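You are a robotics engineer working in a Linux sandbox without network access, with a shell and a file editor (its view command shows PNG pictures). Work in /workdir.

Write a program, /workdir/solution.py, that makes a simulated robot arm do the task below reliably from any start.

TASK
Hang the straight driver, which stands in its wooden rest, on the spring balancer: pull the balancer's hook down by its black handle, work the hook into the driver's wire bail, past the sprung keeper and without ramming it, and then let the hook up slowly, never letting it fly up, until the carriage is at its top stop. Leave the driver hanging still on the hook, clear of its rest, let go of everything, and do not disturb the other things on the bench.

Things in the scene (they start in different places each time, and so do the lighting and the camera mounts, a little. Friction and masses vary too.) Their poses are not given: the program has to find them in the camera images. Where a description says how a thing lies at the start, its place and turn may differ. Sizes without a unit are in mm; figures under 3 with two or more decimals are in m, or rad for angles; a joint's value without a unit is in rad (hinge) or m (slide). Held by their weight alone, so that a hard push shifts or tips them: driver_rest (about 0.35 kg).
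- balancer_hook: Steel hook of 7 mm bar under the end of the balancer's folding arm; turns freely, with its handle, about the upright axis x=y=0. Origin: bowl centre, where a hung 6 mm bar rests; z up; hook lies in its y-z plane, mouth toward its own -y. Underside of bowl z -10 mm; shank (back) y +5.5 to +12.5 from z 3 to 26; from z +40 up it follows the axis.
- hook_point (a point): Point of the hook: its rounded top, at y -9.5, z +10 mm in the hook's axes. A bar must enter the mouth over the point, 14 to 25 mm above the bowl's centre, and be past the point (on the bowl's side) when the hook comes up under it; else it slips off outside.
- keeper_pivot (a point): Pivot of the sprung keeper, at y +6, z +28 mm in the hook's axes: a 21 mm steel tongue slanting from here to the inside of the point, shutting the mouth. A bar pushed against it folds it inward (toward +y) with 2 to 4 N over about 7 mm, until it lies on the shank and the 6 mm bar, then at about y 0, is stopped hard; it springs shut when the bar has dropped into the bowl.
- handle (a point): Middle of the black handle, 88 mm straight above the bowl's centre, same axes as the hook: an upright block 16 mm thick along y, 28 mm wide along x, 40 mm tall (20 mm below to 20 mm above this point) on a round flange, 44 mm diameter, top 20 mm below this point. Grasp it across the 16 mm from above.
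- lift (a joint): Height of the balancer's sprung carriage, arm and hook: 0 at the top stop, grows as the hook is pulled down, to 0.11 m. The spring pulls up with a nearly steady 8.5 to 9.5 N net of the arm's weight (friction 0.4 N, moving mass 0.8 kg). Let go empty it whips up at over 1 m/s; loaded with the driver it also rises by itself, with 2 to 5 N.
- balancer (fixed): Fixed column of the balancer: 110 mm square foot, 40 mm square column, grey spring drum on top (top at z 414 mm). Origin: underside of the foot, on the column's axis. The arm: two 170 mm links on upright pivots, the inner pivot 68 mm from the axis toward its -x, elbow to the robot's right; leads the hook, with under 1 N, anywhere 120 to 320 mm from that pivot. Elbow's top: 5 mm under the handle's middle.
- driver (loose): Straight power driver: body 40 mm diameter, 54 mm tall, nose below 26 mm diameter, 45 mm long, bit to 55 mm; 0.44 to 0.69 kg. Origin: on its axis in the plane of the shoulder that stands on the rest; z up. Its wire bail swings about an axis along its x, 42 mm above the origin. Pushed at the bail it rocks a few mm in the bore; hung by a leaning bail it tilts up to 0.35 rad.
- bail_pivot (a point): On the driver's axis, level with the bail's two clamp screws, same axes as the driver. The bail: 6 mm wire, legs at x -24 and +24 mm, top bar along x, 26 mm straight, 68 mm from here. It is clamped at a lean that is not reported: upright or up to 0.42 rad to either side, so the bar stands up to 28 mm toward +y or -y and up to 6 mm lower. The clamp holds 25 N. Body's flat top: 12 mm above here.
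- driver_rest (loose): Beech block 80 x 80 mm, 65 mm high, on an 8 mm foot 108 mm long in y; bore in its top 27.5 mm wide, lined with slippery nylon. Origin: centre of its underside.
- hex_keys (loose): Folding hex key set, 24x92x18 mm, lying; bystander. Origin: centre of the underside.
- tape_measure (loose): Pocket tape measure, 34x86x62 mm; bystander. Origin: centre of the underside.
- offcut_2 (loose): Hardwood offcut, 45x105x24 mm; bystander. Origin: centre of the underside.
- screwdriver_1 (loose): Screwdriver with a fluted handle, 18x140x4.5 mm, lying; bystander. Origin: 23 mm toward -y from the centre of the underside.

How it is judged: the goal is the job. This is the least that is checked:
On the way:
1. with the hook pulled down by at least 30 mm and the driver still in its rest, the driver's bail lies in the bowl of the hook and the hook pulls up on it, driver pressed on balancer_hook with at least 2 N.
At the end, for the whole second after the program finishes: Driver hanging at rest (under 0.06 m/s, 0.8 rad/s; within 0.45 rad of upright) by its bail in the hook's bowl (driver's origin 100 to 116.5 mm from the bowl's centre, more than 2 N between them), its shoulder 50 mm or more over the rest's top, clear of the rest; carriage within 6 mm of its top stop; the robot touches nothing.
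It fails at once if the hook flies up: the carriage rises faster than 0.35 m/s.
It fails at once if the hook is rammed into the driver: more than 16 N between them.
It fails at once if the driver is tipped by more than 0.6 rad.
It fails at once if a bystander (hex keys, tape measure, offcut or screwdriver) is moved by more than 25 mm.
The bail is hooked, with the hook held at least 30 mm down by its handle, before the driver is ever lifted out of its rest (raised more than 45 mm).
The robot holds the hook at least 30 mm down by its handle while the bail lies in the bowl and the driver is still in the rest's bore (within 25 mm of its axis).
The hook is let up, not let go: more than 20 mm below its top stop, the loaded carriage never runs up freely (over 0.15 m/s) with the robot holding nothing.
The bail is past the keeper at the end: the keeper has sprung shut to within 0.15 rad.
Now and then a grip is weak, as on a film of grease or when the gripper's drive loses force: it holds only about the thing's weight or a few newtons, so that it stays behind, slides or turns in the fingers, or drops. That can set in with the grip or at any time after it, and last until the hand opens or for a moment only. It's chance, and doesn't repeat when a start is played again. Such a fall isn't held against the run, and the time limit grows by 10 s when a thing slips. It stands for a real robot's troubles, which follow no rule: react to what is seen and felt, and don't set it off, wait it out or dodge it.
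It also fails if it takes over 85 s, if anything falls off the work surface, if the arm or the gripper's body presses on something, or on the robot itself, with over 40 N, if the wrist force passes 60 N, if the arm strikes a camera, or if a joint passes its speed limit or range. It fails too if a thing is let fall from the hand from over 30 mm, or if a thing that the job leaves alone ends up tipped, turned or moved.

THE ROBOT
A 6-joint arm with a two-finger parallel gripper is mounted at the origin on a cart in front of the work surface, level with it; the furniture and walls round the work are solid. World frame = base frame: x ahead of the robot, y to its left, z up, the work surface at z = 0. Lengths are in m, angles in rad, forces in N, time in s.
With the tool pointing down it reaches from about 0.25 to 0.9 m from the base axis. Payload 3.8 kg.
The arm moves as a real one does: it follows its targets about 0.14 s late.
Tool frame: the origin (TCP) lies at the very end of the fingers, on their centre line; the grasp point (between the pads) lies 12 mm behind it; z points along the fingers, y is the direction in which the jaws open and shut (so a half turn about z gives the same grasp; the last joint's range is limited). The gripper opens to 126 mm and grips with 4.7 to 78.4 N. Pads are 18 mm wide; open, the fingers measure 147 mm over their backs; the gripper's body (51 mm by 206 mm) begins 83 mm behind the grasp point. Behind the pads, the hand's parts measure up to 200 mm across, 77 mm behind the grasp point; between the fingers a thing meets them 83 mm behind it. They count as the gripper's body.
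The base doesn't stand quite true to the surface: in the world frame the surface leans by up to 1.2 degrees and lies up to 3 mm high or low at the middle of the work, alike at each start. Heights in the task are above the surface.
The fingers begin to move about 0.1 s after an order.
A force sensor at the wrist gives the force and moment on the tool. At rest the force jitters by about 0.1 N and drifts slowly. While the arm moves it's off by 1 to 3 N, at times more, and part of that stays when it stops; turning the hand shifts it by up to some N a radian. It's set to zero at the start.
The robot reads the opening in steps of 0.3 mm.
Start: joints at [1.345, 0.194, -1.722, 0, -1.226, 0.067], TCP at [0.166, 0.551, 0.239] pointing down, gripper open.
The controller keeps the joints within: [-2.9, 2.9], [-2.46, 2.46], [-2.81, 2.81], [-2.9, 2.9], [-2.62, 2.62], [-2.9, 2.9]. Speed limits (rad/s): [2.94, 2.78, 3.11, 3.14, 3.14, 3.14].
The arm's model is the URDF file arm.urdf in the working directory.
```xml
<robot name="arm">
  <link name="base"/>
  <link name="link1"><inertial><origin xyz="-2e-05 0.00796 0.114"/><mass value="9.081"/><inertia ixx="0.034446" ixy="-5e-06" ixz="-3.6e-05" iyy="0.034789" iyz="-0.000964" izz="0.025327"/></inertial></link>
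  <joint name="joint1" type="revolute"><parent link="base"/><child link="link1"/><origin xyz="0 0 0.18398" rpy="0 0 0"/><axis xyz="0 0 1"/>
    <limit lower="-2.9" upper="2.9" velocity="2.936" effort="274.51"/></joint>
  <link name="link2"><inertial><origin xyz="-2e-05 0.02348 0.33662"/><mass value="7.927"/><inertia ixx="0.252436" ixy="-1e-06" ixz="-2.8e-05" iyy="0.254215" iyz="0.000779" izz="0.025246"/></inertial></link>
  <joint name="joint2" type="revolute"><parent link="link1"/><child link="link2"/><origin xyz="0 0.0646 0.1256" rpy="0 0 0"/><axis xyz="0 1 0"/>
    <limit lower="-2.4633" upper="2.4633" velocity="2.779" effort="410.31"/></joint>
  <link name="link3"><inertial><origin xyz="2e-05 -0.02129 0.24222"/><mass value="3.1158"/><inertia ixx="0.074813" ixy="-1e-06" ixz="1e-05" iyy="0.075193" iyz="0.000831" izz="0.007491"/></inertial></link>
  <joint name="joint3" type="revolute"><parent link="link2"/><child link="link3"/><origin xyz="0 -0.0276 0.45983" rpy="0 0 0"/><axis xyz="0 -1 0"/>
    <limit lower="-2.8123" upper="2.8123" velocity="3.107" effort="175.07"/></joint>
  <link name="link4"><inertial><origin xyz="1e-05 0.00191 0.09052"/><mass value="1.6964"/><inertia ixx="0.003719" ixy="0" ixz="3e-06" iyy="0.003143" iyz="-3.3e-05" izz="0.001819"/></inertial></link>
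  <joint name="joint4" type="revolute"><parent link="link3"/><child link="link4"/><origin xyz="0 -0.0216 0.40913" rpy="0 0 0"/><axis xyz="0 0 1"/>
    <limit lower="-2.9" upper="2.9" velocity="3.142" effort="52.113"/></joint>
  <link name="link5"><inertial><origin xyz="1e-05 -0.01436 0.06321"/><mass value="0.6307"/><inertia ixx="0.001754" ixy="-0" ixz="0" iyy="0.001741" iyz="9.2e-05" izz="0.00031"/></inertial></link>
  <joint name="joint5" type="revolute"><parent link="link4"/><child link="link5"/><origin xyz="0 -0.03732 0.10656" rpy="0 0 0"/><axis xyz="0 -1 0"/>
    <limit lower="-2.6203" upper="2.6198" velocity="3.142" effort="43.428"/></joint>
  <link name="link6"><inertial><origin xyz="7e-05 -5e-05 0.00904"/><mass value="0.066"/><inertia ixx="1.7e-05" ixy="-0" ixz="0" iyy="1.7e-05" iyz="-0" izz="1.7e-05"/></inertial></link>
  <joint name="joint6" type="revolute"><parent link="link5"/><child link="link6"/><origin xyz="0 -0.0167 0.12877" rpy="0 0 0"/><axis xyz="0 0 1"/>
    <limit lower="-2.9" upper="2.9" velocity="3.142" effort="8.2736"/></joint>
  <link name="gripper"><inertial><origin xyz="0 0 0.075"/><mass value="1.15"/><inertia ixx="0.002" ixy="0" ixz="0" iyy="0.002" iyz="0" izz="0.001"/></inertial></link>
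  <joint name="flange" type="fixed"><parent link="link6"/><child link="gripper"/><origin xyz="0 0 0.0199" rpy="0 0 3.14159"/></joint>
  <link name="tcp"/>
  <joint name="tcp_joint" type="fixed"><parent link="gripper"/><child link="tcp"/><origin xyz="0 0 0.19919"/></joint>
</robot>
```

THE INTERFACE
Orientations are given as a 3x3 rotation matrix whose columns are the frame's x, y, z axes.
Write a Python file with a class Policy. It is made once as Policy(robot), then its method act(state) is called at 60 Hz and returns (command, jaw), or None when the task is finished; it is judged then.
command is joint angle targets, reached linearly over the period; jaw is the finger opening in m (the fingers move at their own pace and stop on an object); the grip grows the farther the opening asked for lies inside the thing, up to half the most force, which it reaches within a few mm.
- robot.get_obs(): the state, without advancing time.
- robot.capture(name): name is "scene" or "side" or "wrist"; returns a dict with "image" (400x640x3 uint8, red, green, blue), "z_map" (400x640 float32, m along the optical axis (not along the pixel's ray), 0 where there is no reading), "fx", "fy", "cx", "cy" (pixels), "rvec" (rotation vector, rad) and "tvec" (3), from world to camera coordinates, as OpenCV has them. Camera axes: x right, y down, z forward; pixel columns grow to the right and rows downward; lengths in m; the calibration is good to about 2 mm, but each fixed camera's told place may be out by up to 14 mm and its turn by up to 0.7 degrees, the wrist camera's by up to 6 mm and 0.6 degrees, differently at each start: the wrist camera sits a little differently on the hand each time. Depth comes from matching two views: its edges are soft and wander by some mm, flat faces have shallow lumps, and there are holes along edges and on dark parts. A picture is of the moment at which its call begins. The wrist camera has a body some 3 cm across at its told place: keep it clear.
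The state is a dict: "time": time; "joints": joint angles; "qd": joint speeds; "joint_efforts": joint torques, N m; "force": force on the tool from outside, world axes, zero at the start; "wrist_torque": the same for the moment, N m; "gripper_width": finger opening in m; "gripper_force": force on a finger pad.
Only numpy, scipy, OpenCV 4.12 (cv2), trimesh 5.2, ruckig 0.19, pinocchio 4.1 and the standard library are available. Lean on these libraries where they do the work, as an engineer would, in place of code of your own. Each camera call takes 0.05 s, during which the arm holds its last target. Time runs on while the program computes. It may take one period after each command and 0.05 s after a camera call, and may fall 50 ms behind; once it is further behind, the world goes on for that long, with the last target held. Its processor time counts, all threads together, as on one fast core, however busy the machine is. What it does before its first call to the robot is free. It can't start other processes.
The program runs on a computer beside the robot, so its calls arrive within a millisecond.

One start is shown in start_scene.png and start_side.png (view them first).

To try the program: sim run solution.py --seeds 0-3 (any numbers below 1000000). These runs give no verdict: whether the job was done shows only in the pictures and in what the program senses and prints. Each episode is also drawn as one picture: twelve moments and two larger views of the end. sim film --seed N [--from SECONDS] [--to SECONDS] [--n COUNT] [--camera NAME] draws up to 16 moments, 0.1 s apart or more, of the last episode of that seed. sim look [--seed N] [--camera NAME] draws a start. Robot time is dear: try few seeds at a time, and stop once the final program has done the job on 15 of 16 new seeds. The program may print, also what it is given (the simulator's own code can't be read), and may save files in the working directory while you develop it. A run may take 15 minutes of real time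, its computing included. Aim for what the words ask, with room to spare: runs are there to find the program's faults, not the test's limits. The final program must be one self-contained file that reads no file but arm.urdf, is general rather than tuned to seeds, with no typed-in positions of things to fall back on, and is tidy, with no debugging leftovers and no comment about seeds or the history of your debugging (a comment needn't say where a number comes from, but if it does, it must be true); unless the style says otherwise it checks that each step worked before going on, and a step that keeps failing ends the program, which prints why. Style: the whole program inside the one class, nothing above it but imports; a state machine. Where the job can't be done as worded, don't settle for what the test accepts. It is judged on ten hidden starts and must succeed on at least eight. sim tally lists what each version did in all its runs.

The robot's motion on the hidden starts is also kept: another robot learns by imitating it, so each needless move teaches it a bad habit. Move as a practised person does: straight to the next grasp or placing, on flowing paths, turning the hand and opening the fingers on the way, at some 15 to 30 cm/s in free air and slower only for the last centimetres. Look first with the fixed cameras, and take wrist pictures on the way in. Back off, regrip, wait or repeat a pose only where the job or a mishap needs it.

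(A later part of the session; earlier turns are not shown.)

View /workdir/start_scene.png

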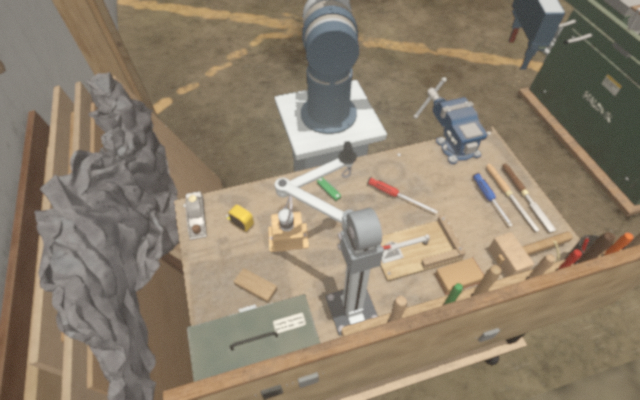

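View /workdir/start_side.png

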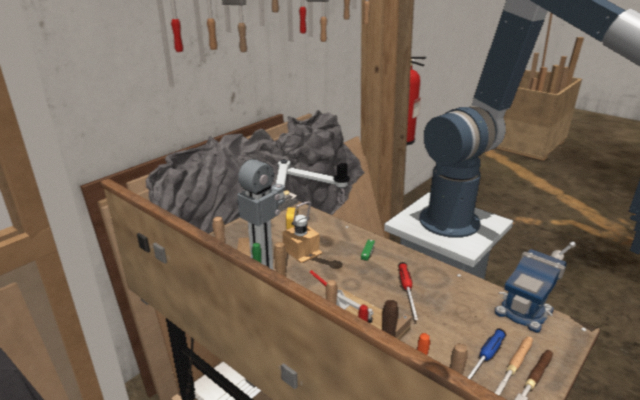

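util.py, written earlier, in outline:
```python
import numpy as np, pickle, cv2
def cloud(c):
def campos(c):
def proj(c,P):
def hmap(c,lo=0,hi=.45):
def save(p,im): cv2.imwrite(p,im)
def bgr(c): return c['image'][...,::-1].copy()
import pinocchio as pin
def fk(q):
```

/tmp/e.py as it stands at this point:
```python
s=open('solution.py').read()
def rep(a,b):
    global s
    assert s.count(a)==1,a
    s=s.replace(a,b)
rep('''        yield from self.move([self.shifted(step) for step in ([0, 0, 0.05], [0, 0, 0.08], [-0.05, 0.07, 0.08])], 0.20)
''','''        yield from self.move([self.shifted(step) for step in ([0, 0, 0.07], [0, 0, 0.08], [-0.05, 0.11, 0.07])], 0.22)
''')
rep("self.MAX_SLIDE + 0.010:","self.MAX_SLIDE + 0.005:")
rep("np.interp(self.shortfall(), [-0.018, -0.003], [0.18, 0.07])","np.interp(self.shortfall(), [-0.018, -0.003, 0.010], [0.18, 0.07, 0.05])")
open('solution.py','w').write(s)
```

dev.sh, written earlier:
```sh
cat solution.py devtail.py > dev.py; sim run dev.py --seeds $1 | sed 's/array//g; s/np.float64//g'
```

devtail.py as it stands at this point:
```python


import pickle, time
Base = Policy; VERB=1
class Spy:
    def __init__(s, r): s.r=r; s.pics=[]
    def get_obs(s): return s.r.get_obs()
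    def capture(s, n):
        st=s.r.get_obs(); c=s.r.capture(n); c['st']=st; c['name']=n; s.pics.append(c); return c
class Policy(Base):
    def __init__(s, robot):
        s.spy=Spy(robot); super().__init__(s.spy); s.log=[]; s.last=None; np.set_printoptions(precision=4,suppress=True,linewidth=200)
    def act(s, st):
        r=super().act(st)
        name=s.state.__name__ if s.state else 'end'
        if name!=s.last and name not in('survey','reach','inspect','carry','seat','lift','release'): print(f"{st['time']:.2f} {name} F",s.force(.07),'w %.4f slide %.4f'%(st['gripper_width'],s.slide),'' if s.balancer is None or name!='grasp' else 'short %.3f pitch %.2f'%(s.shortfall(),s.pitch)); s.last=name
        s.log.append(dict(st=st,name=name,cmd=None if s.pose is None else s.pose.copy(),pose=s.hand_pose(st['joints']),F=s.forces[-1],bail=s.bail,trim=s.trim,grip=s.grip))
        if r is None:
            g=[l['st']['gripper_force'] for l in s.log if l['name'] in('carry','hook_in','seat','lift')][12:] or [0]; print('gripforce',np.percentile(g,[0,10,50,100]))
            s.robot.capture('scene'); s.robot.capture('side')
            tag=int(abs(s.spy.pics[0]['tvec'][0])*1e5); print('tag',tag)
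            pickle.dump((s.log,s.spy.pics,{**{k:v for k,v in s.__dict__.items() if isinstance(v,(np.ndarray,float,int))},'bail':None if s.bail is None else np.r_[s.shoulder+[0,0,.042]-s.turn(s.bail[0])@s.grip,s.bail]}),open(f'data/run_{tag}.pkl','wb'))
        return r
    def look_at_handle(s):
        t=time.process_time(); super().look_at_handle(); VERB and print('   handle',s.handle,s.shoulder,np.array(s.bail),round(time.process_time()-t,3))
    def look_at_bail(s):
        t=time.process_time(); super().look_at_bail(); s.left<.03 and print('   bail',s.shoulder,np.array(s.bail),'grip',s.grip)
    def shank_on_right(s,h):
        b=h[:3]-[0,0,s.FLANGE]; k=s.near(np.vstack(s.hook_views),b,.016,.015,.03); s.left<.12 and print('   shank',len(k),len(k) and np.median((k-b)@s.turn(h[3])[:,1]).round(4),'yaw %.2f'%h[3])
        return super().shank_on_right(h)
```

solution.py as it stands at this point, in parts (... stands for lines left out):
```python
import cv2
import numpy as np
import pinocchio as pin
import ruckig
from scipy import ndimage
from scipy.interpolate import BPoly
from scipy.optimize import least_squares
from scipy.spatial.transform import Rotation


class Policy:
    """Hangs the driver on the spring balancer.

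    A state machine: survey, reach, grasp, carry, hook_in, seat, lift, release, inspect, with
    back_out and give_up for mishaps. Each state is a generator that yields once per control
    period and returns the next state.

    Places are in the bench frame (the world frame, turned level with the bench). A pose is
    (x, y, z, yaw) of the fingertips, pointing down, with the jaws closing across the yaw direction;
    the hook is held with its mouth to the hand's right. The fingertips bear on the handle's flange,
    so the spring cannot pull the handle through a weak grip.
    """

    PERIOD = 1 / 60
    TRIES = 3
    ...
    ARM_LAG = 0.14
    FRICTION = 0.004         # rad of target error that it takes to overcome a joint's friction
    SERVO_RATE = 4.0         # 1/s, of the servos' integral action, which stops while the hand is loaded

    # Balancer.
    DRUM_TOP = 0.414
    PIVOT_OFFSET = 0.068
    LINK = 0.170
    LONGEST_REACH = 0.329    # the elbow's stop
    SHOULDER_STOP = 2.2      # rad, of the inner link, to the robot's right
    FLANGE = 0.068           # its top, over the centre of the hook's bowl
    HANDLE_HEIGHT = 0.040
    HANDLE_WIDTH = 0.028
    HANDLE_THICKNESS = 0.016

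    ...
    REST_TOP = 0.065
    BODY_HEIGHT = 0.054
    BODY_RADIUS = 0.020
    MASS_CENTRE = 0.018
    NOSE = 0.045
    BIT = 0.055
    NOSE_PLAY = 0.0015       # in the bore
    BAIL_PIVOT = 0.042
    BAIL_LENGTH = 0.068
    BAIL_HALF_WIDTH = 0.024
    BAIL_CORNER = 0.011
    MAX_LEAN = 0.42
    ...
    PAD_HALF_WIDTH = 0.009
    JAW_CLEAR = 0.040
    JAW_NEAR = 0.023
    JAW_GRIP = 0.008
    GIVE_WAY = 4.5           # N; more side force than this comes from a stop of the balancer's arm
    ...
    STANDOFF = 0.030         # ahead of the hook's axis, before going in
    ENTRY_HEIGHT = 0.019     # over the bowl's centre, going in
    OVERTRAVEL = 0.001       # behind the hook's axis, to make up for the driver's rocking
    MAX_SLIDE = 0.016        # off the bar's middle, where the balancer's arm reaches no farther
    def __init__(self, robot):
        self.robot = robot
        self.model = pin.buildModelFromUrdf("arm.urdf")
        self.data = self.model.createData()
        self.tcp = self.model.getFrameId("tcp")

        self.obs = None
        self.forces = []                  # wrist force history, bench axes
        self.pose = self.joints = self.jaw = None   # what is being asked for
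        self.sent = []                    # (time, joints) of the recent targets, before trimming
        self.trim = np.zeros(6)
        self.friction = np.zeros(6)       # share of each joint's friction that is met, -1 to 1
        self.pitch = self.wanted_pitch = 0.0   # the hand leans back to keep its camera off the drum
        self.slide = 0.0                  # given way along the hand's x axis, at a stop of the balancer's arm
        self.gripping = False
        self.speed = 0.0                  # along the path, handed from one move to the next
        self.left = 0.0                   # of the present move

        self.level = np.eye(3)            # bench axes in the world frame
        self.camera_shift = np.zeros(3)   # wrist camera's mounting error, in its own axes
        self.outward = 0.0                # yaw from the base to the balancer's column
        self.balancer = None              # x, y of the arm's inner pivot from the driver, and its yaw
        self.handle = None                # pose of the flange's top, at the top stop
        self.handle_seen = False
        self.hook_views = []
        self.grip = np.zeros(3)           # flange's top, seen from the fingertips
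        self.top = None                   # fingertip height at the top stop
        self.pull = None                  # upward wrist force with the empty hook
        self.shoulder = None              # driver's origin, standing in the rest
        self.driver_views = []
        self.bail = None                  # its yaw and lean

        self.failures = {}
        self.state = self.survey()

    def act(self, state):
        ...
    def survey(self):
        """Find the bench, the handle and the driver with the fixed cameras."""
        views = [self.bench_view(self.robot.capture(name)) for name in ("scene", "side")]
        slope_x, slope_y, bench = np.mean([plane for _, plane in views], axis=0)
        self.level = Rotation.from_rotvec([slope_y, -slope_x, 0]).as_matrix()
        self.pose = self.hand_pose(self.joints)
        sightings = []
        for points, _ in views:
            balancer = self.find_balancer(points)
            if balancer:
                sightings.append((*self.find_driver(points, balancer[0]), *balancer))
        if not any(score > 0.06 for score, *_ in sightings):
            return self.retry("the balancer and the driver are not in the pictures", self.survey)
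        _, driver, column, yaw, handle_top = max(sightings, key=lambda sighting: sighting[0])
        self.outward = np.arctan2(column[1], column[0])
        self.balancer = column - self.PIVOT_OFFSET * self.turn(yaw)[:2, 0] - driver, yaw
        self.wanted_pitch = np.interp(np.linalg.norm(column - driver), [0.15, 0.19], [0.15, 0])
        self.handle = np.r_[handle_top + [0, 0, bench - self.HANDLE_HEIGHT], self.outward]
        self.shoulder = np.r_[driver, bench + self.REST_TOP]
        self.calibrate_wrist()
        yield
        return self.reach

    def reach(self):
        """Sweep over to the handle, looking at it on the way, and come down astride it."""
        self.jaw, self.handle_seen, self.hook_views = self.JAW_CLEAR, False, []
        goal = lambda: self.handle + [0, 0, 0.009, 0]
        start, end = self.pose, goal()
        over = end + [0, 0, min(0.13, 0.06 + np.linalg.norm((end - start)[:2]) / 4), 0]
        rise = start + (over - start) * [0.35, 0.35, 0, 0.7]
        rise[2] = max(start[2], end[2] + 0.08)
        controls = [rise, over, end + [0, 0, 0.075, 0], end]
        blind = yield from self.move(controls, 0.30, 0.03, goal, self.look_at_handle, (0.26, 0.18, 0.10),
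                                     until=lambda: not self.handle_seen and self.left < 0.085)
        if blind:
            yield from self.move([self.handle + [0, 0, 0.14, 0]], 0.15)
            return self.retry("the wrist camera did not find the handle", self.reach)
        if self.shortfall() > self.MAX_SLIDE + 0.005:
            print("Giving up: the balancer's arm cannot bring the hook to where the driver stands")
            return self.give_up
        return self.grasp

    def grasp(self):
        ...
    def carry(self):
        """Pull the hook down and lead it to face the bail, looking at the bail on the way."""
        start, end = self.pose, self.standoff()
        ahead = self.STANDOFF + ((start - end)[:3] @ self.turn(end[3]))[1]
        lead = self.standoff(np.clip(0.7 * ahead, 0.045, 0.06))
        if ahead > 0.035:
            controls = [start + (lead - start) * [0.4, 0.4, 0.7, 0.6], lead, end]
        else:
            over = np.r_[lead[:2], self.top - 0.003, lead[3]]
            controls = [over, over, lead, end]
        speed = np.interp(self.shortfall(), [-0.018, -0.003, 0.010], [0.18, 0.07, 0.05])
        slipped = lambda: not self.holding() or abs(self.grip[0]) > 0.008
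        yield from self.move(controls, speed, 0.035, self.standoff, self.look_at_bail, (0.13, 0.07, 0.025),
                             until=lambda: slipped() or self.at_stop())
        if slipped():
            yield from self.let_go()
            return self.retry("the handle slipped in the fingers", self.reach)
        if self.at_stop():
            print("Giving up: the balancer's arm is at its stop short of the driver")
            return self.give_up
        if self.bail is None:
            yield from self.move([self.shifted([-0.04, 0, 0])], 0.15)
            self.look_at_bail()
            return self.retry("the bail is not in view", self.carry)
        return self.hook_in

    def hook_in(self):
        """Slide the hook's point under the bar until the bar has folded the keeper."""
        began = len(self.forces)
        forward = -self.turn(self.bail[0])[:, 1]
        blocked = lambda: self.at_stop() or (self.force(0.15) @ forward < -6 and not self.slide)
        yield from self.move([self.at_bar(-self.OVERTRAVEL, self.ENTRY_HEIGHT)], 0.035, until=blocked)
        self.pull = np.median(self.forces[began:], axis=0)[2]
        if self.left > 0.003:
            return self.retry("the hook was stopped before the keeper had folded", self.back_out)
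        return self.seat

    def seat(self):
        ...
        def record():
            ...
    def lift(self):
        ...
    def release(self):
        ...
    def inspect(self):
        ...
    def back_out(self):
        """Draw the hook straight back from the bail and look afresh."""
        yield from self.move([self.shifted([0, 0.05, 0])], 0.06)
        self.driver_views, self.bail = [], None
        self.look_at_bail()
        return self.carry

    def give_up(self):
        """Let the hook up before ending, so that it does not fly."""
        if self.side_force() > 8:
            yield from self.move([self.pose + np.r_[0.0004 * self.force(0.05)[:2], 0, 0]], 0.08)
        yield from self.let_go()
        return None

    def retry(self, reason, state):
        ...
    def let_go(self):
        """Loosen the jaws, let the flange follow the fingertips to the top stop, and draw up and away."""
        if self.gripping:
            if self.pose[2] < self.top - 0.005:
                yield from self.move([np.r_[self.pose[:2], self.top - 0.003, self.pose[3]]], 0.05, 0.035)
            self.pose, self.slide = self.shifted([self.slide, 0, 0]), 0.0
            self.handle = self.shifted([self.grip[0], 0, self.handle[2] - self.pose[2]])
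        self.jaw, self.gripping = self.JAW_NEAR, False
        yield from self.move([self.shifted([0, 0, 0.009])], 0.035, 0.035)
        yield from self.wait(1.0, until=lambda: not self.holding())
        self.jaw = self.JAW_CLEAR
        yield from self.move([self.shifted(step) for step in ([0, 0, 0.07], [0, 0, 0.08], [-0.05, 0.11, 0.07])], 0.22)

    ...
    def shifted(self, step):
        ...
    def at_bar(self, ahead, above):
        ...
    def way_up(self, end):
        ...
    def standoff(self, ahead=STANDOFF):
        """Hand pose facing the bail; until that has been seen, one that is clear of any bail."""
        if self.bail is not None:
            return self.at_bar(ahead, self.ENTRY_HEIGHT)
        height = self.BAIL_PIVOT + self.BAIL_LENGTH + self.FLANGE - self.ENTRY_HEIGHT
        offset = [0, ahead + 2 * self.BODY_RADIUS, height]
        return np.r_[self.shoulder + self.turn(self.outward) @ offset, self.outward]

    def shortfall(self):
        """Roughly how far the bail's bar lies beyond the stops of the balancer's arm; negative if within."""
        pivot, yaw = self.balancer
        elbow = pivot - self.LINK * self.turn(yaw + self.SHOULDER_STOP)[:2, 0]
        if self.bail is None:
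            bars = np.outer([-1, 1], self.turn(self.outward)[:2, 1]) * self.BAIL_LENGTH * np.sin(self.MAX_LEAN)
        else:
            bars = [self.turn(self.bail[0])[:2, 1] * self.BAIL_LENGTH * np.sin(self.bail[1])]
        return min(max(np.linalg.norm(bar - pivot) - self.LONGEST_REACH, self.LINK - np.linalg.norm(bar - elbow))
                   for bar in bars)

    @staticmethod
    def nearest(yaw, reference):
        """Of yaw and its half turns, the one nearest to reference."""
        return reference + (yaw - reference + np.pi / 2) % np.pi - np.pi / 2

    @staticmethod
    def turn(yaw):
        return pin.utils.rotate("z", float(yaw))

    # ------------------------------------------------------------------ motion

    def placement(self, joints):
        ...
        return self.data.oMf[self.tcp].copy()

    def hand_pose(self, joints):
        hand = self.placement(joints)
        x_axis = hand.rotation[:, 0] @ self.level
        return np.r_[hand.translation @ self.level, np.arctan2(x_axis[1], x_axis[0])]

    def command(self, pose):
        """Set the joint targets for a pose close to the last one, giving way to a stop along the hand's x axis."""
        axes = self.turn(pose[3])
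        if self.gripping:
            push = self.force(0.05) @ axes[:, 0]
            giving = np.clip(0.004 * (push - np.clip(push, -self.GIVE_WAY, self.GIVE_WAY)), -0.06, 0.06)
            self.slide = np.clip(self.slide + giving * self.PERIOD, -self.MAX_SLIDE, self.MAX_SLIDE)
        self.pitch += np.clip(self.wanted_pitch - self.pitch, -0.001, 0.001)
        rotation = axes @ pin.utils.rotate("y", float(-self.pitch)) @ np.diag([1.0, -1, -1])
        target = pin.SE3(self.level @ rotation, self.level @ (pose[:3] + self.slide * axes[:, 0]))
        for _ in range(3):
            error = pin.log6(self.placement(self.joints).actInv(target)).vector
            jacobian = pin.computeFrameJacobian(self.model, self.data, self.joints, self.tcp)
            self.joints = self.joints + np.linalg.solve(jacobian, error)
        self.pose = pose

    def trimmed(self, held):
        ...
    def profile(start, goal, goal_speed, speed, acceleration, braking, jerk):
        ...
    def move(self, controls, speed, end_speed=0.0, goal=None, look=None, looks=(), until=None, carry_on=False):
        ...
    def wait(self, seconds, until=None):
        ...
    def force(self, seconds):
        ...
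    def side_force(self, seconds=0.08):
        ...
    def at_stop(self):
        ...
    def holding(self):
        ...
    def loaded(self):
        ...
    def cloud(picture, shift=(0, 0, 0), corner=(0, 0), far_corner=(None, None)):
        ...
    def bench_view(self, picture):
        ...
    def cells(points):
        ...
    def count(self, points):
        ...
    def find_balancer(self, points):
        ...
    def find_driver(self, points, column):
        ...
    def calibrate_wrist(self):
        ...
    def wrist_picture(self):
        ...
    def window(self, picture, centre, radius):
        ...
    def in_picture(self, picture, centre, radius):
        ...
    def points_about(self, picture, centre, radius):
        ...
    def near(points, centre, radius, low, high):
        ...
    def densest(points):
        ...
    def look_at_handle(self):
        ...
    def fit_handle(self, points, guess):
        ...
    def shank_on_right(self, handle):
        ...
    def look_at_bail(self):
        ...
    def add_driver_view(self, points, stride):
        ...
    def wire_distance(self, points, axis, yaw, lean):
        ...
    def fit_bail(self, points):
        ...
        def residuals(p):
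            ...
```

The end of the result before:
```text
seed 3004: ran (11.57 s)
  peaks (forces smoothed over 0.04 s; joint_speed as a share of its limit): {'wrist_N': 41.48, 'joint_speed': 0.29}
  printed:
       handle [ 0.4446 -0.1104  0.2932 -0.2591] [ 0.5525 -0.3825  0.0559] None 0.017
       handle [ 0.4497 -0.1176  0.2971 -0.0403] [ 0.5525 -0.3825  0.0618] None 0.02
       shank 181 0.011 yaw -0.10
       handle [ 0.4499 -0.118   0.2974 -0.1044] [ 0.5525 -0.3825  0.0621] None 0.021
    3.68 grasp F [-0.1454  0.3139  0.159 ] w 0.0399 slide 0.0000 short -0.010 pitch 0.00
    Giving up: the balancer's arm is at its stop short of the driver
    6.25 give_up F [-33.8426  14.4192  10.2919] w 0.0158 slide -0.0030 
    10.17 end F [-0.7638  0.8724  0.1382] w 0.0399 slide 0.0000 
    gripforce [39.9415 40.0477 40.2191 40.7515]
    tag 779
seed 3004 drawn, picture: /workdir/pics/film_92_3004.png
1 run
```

```bash
cd /workdir && cat > pth.py <<'E'
from util import *
import sys
from solution import Policy
class Fake:
    def __init__(s,d): s.d=d
    def capture(s,n): return s.d[n]
    def get_obs(s): return s.d['st']
ims=[]
for tag in sys.argv[1:]:
    log,pics,v=pickle.load(open(f'data/run_{tag}.pkl','rb')); d=dict(scene=pics[0],side=pics[1],wrist=pics[2],st=pics[2]['st'])
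    p=Policy(Fake(d)); p.act(d['st']); piv=p.balancer[0]+v['shoulder'][:2]; yaw=p.balancer[1]
    el=piv-.17*p.turn(yaw+2.2)[:2,0]
    print(tag,'coarse drv',p.shoulder,'fine',v['shoulder'],'bail',v['bail'],'pivot',piv,'yaw',yaw,'elbow',el,'handle coarse',p.handle)
    L=[l for l in log if l['name'] in('carry','hook_in','give_up')]; P=np.array([l['pose'] for l in L]); F=np.array([l['F'] for l in L])
    print('handle fine',P[0])
    for l in L[::6]:
        if np.hypot(*l['F'][:2])>4: print('  %.2f'%l['st']['time'],l['pose'],l['F'],'d_el %.3f'%np.linalg.norm(l['pose'][:2]-el))
    xr,yr=(0.0,.5),(.3,.85); sz=(600,660)
    c=[c for c in pics if c['name']=='wrist'][-1]; Q,ok=cloud(c); Q=Q[ok]@v['level']; Q=Q[(Q[:,2]>.08)&(Q[:,2]<.36)]
    im=scat(-Q[:,1],Q[:,0],xr,yr,sz,cv2.applyColorMap((Q[:,2]/.4*255).astype(np.uint8)[:,None],cv2.COLORMAP_TURBO)[:,0],grid=.05)
    a=np.linspace(0,6.3,900)
    im=scat(-(el[1]+.17*np.sin(a)),el[0]+.17*np.cos(a),xr,yr,sz,(0,0,255),im)
    for q,r in((piv,.005),(el,.005),(v['shoulder'],.02)): im=scat(-(q[1]+r*np.sin(a)),q[0]+r*np.cos(a),xr,yr,sz,(255,0,255),im)
    im=scat(-P[:,1],P[:,0],xr,yr,sz,(255,255,255),im); ims.append(im)
save('pics/a.png',np.hstack(ims))
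E
python pth.py 779
```

View /workdir/pics/a.png

```text
779 coarse drv [ 0.5525 -0.3825  0.0559] fine [ 0.5647 -0.3937  0.0618] bail [ 0.5661 -0.3931  0.1035  0.4281  0.3001] pivot [ 0.6059 -0.188 ] yaw 0.02091630606579492 elbow [ 0.7088 -0.3234] handle coarse [ 0.4446 -0.1104  0.2932 -0.2591]
handle fine [ 0.4507 -0.118   0.2939 -0.1045]
  5.65 [ 0.5139 -0.204   0.247  -0.196 ] [-1.0965  4.2784  9.6018] d_el 0.229
  5.85 [ 0.5276 -0.2239  0.2398 -0.2117] [-2.0432  4.3415  9.2692] d_el 0.207
  6.20 [ 0.5484 -0.2575  0.23   -0.2313] [-24.2943  11.1364  15.3114] d_el 0.173
  6.30 [ 0.5456 -0.2674  0.2227 -0.2128] [-42.3667  14.5745   8.0835] d_el 0.173
  6.40 [ 0.5419 -0.2774  0.2194 -0.1945] [-25.6029   7.3243  11.1619] d_el 0.173
  6.50 [ 0.5401 -0.2813  0.2196 -0.1882] [-8.3698  2.9458  7.7098] d_el 0.174
```

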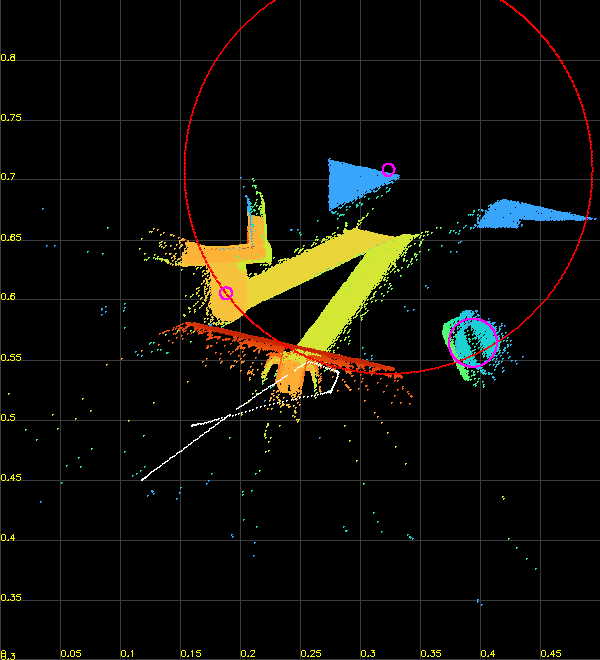

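```bash
cd /workdir && cat > stp.py <<'E'
from util import *
import glob
from solution import Policy
class Fake:
    def __init__(s,d): s.d=d
    def capture(s,n): return s.d[n]
    def get_obs(s): return s.d['st']
D=[]
for f in sorted(glob.glob('data/run_*')):
    log,pics,v=pickle.load(open(f,'rb')); d=dict(scene=pics[0],side=pics[1],wrist=pics[2],st=pics[2]['st'])
    p=Policy(Fake(d)); L=[l for l in log if l['name'] in('carry','hook_in')]
    if not L or 'shoulder' not in v: continue
    h=L[0]['pose'][:2]; C=[l for l in L if abs(l['F']@p.turn(l['pose'][3])[:,0])>7]
    o=[];E=[]
    for n in('scene','side'):
        P,pl=p.bench_view(d[n]); col,yaw,ht=p.find_balancer(P); sc,dr=p.find_driver(P,col)
        piv=col-.068*p.turn(yaw)[:2,0]; ph=piv-ht[:2]+h; pd=piv-dr+v['shoulder'][:2]
        el=-.17*p.turn(yaw+2.2)[:2,0]; E.append(ph+el)
        s=f'{n} yaw {yaw:.2f} ph {ph} pd-ph {(pd-ph)*1000 if sc>.2 else None}'
        if C: q=C[0]['pose'][:2]; s+=' | d_el h %.3f d %.3f  d_piv h %.3f d %.3f'%(np.linalg.norm(q-ph-el),np.linalg.norm(q-pd-el),np.linalg.norm(q-ph),np.linalg.norm(q-pd))
        o.append(s)
    D.append(E[0]-E[1])
    print(f[9:-4].ljust(5),o[0],'\n     ',o[1])
print(np.mean(D,0),np.std(D,0))
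E
python stp.py
```

```text
1113  scene yaw 0.17 ph [ 0.6339 -0.1974] pd-ph None 
      side yaw 0.17 ph [ 0.6386 -0.1889] pd-ph [-1.9007  5.0733]
1227  scene yaw -0.14 ph [ 0.6506 -0.1559] pd-ph [-4.2666 -3.8023] 
      side yaw -0.14 ph [ 0.6547 -0.1454] pd-ph [-1.7031 -3.9581]
1262  scene yaw -0.19 ph [ 0.6351 -0.1687] pd-ph [-5.1066 -6.4492] 
      side yaw -0.16 ph [ 0.6325 -0.1608] pd-ph [-1.0231 -2.4541]
1322  scene yaw -0.07 ph [ 0.6139 -0.1539] pd-ph [-2.4956 -3.1491] 
      side yaw -0.13 ph [ 0.613 -0.144] pd-ph None
14    scene yaw -0.12 ph [ 0.6352 -0.1719] pd-ph [ 1.128  -0.9045] | d_el h 0.173 d 0.174  d_piv h 0.116 d 0.116 
      side yaw -0.18 ph [ 0.6415 -0.1613] pd-ph None | d_el h 0.168 d 0.164  d_piv h 0.128 d 0.128
1414  scene yaw 0.07 ph [ 0.6436 -0.1816] pd-ph [-0.6053 -4.9024] 
      side yaw 0.08 ph [ 0.6517 -0.1746] pd-ph [-1.2364  0.3933]
1449  scene yaw -0.18 ph [ 0.6433 -0.149 ] pd-ph [-2.3465 -4.1618] 
      side yaw -0.15 ph [ 0.6422 -0.1463] pd-ph [0.6001 6.6389]
1512  scene yaw -0.11 ph [ 0.636  -0.1331] pd-ph [-1.5049  2.4821] 
      side yaw -0.07 ph [ 0.6395 -0.1276] pd-ph [-4.9019  0.6432]
1758  scene yaw 0.21 ph [ 0.6528 -0.1551] pd-ph [-0.9227 -2.9116] 
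      side yaw 0.19 ph [ 0.6559 -0.1464] pd-ph [ 7.171  -8.7509]
2023  scene yaw -0.15 ph [ 0.6715 -0.0767] pd-ph [ 1.9001 -5.4316] 
      side yaw -0.20 ph [ 0.6743 -0.0697] pd-ph None
2265  scene yaw 0.18 ph [ 0.6209 -0.146 ] pd-ph [-3.4183  0.9058] 
      side yaw 0.12 ph [ 0.6269 -0.1357] pd-ph [ 4.7214 -1.2801]
3020  scene yaw 0.14 ph [ 0.623  -0.1721] pd-ph [-0.8313 -6.0467] 
      side yaw 0.18 ph [ 0.6257 -0.1691] pd-ph None
3281  scene yaw 0.18 ph [ 0.6237 -0.1787] pd-ph None 
      side yaw 0.19 ph [ 0.6301 -0.1708] pd-ph [-3.735   0.8968]
412   scene yaw 0.01 ph [ 0.6188 -0.1886] pd-ph None 
      side yaw -0.00 ph [ 0.6237 -0.1804] pd-ph [-1.3076  4.4311]
444   scene yaw 0.04 ph [ 0.6547 -0.136 ] pd-ph [-1.9101  0.655 ] | d_el h 0.427 d 0.425  d_piv h 0.332 d 0.331 
      side yaw 0.02 ph [ 0.6569 -0.1298] pd-ph [ 3.6262 -0.4039] | d_el h 0.425 d 0.429  d_piv h 0.336 d 0.340
480   scene yaw -0.15 ph [ 0.6395 -0.1734] pd-ph [ 3.0879 -4.3016] 
      side yaw -0.16 ph [ 0.6465 -0.1651] pd-ph [-1.1074  1.3466]
4857  scene yaw 0.12 ph [ 0.6615 -0.1859] pd-ph [-2.3773 -8.9103] 
      side yaw 0.12 ph [ 0.6651 -0.1755] pd-ph [-0.6008 -0.9226]
493   scene yaw -0.12 ph [ 0.5922 -0.168 ] pd-ph [ 0.2596 -1.1025] | d_el h 0.174 d 0.174  d_piv h 0.125 d 0.125 
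      side yaw -0.16 ph [ 0.5945 -0.1595] pd-ph None | d_el h 0.169 d 0.175  d_piv h 0.133 d 0.133
515   scene yaw 0.09 ph [ 0.5726 -0.1681] pd-ph [1.1396 0.319 ] 
      side yaw 0.08 ph [ 0.5788 -0.1589] pd-ph None
532   scene yaw 0.00 ph [ 0.6497 -0.1847] pd-ph [-0.8517  3.9609] | d_el h 0.170 d 0.169  d_piv h 0.135 d 0.138 
      side yaw -0.01 ph [ 0.6583 -0.1776] pd-ph None | d_el h 0.176 d 0.164  d_piv h 0.145 d 0.143
658   scene yaw -0.06 ph [ 0.6536 -0.1699] pd-ph [-3.271   1.2115] 
      side yaw -0.04 ph [ 0.6555 -0.1664] pd-ph [-3.5232  1.3713]
779   scene yaw 0.02 ph [ 0.5998 -0.1844] pd-ph [ 6.0982 -3.6362] | d_el h 0.166 d 0.173  d_piv h 0.089 d 0.090 
      side yaw 0.04 ph [ 0.6091 -0.1822] pd-ph [-9.0074  1.3473] | d_el h 0.176 d 0.167  d_piv h 0.097 d 0.092
932   scene yaw 0.01 ph [ 0.6422 -0.1329] pd-ph [-2.6242  0.6732] 
      side yaw 0.06 ph [ 0.6431 -0.1353] pd-ph [0.256  4.7097]
[-0.0032 -0.0066] [0.005  0.0023]
```

```bash
cd /workdir && cp solution.py data/sol_v20.py && cat > /tmp/e.py <<'E'
s=open('solution.py').read()
def rep(a,b):
    global s
    assert s.count(a)==1,a
    s=s.replace(a,b)
rep("LONGEST_REACH = 0.329 ","LONGEST_REACH = 0.330 ")
rep('''        self.slide = 0.0                  # given way along the hand's x axis, at a stop of the balancer's arm
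''','''        self.slide = 0.0                  # given way along the hand's x axis, to the stops of the balancer's arm
        self.foreseen = self.felt = 0.0   # its two parts
''')
rep('''        self.balancer = None              # x, y of the arm's inner pivot from the driver, and its yaw
''','''        self.balancer = None              # x, y of its arm's inner pivot from the handle's first place, and its yaw
        self.pivot = None                 # x, y of that pivot
''')
rep('''        _, driver, column, yaw, handle_top = max(sightings, key=lambda sighting: sighting[0])
        self.outward = np.arctan2(column[1], column[0])
        self.balancer = column - self.PIVOT_OFFSET * self.turn(yaw)[:2, 0] - driver, yaw
        self.wanted_pitch = np.interp(np.linalg.norm(column - driver), [0.15, 0.19], [0.15, 0])
        self.handle = np.r_[handle_top + [0, 0, bench - self.HANDLE_HEIGHT], self.outward]
        self.shoulder = np.r_[driver, bench + self.REST_TOP]
''','''        _, driver, column, _, _ = max(sightings, key=lambda sighting: sighting[0])
        self.shoulder = np.r_[driver, bench + self.REST_TOP]
        self.wanted_pitch = np.interp(np.linalg.norm(column - driver), [0.15, 0.19], [0.15, 0])
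        _, _, column, yaw, handle_top = max(sightings, key=lambda sighting: sighting[-1][2])
        self.outward = np.arctan2(column[1], column[0])
        self.balancer = np.r_[column - self.PIVOT_OFFSET * self.turn(yaw)[:2, 0] - handle_top[:2], yaw]
        self.handle = np.r_[handle_top + [0, 0, bench - self.HANDLE_HEIGHT], self.outward]
''')
rep('''        if self.shortfall() > self.MAX_SLIDE + 0.005:
            print("Giving up: the balancer's arm cannot bring the hook to where the driver stands")
            return self.give_up
        return self.grasp
''','''        if self.pivot is None:
            self.pivot = self.handle[:2] + self.balancer[:2]
        return self.cannot_reach if self.out_of_reach() else self.grasp
''')
rep('''        speed = np.interp(self.shortfall(), [-0.018, -0.003], [0.18, 0.07])
''','''        speed = 0.12 if self.detour(end, 0.015) else 0.18
''')
rep('''                             until=lambda: slipped() or self.at_stop())
''','''                             until=lambda: slipped() or self.out_of_reach() or self.at_stop())
''')
rep('''        if self.at_stop():
            print("Giving up: the balancer's arm is at its stop short of the driver")
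            return self.give_up
''','''        if self.out_of_reach() or self.at_stop():
            return self.cannot_reach
''')
rep("< -6 and not self.slide)","< -6 and not self.felt)")
rep('''    def give_up(self):
''','''    def cannot_reach(self):
        """The driver stands beyond a stop of the balancer's arm."""
        print("Giving up: the balancer's arm cannot bring the hook to where the driver stands")
        return (yield from self.give_up())

    def give_up(self):
''')
rep('''            self.pose, self.slide = self.shifted([self.slide, 0, 0]), 0.0
''','''            self.pose = self.shifted([self.slide, 0, 0])
            self.slide = self.foreseen = self.felt = 0.0
''')
a=s.index("    def shortfall(self):"); b=s.index("    @staticmethod\n    def nearest")
s=s[:a]+'''    def detour(self, pose, margin):
        """The shift along the hand's x axis that keeps a pose by margin within the stops of the balancer's arm:
        inside a circle about the inner pivot, and outside one about the elbow at the inner link's stop."""
        elbow = self.pivot - self.LINK * self.turn(self.balancer[2] + self.SHOULDER_STOP)[:2, 0]
        for centre, radius, inside in ((self.pivot, self.LONGEST_REACH - margin, True),
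                                       (elbow, self.LINK + margin, False)):
            along, across = (centre - pose[:2]) @ self.turn(pose[3])[:2, :2]
            if (np.hypot(along, across) < radius) != inside:
                return along - np.copysign(np.sqrt(max(radius ** 2 - across ** 2, 0)), along)
        return 0.0

    def out_of_reach(self):
        """Whether the hook cannot be brought under any part of the bar, giving it the benefit of the doubt."""
        return self.bail is not None and abs(self.detour(self.at_bar(0, 0), -0.006)) > self.MAX_SLIDE

'''+s[b:]
rep('''    def command(self, pose):
        """Set the joint targets for a pose close to the last one, giving way to a stop along the hand's x axis."""
        axes = self.turn(pose[3])
        if self.gripping:
            push = self.force(0.05) @ axes[:, 0]
            giving = np.clip(0.004 * (push - np.clip(push, -self.GIVE_WAY, self.GIVE_WAY)), -0.06, 0.06)
            self.slide = np.clip(self.slide + giving * self.PERIOD, -self.MAX_SLIDE, self.MAX_SLIDE)
''','''    def give_way(self, pose):
        """Slide off a pose to steer round the stops of the balancer's arm, and yield if one is felt all the same.
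        Away from the bail there is room for a wider berth."""
        room = max(np.linalg.norm((pose - self.standoff(0))[:2]) - 0.018, 0)
        self.foreseen += 0.25 * (self.detour(pose, min(room / 4, 0.012)) - self.foreseen)
        push = self.force(0.05) @ self.turn(pose[3])[:, 0]
        giving = np.clip(0.004 * (push - np.clip(push, -self.GIVE_WAY, self.GIVE_WAY)), -0.06, 0.06)
        self.felt = np.clip(self.felt + giving * self.PERIOD, -self.MAX_SLIDE, self.MAX_SLIDE)
        self.slide = np.clip(self.foreseen + self.felt, -self.MAX_SLIDE - room, self.MAX_SLIDE + room)

    def command(self, pose):
        """Set the joint targets for a pose close to the last one."""
        axes = self.turn(pose[3])
        if self.gripping:
            self.give_way(pose)
''')
rep('''    back_out and give_up for mishaps. Each state is a generator that yields once per control
    period and returns the next state.
''','''    back_out, cannot_reach and give_up for mishaps. Each state is a generator that yields once per
    control period and returns the next state.
''')
open('solution.py','w').write(s)
t=open('devtail.py').read()
t=t.replace("'short %.3f pitch %.2f'%(s.shortfall(),s.pitch)","'detour %.3f pitch %.2f'%(s.detour(s.standoff(0),0),s.pitch)").replace("VERB=1","VERB=0").replace("slide %.4f'%(st['gripper_width'],s.slide)","slide %.4f felt %.4f'%(st['gripper_width'],s.slide,s.felt)").replace("('survey','reach','inspect','carry','seat','lift','release')","('survey','reach','inspect','carry','lift','release')")
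open('devtail.py','w').write(t)
E
python /tmp/e.py; awk 'length>120' solution.py; bash dev.sh 3004,141
```

```text
seed 3004: ran (11.57 s)
  peaks (forces smoothed over 0.04 s; joint_speed as a share of its limit): {'wrist_N': 41.48, 'joint_speed': 0.29}
  printed:
       handle [ 0.4446 -0.1104  0.2932 -0.2591] [ 0.5525 -0.3825  0.0559] None 0.02
       handle [ 0.4497 -0.1176  0.2971 -0.0403] [ 0.5525 -0.3825  0.0618] None 0.027
       shank 181 0.011 yaw -0.10
       handle [ 0.4499 -0.118   0.2974 -0.1044] [ 0.5525 -0.3825  0.0621] None 0.026
    3.68 grasp F [-0.1454  0.3139  0.159 ] w 0.0399 slide 0.0000 short -0.010 pitch 0.00
    Giving up: the balancer's arm is at its stop short of the driver
    6.25 give_up F [-33.8426  14.4192  10.2919] w 0.0158 slide -0.0030 
    10.17 end F [-0.7638  0.8724  0.1382] w 0.0399 slide 0.0000 
    gripforce [39.9415 40.0477 40.2191 40.7515]
    tag 779
seed 141: ran (17.43 s)
  peaks (forces smoothed over 0.04 s; joint_speed as a share of its limit): {'wrist_N': 18.08, 'joint_speed': 0.31}
  printed:
       handle [ 0.4204 -0.0974  0.2896 -0.2649] [ 0.5225 -0.2875  0.0618] None 0.016
       handle [ 0.4139 -0.0934  0.2992 -0.2104] [ 0.5162 -0.2847  0.0617] [ 0.2366 -0.1365] 0.042
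       shank 148 0.0105 yaw -0.23
       handle [ 0.4146 -0.0937  0.2993 -0.2286] [ 0.5161 -0.2847  0.0618] [ 0.2431 -0.1321] 0.033
    3.60 grasp F [ 0.5017 -0.7519  0.4922] w 0.0399 slide 0.0000 short 0.013 pitch 0.04
       bail [ 0.5167 -0.2845  0.0629] [ 0.2482 -0.1322] grip [-0.0004  0.      0.0033]
    8.78 hook_in F [-0.0115  0.7198  8.8995] w 0.0158 slide 0.0000 
    Done: the driver hangs still, its shoulder 58 mm over the rest
    15.98 end F [ 0.3689  0.4873 -0.1376] w 0.0399 slide 0.0000 
    gripforce [39.5987 39.7918 40.1991 40.9207]
    tag 493
seed 141 drawn, picture: /workdir/pics/film_94_141.png
seed 3004 drawn, picture: /workdir/pics/film_94_3004.png
2 run
Traceback (most recent call last):
  File "/tmp/e.py", line 37, in <module>
    rep('''        speed = np.interp(self.shortfall(), [-0.018, -0.003], [0.18, 0.07])
    ~~~^^^^^^^^^^^^^^^^^^^^^^^^^^^^^^^^^^^^^^^^^^^^^^^^^^^^^^^^^^^^^^^^^^^^^^^^^^^^^^^
  File "/tmp/e.py", line 4, in rep
    assert s.count(a)==1,a
           ^^^^^^^^^^^^^
AssertionError:         speed = np.interp(self.shortfall(), [-0.018, -0.003], [0.18, 0.07])
```

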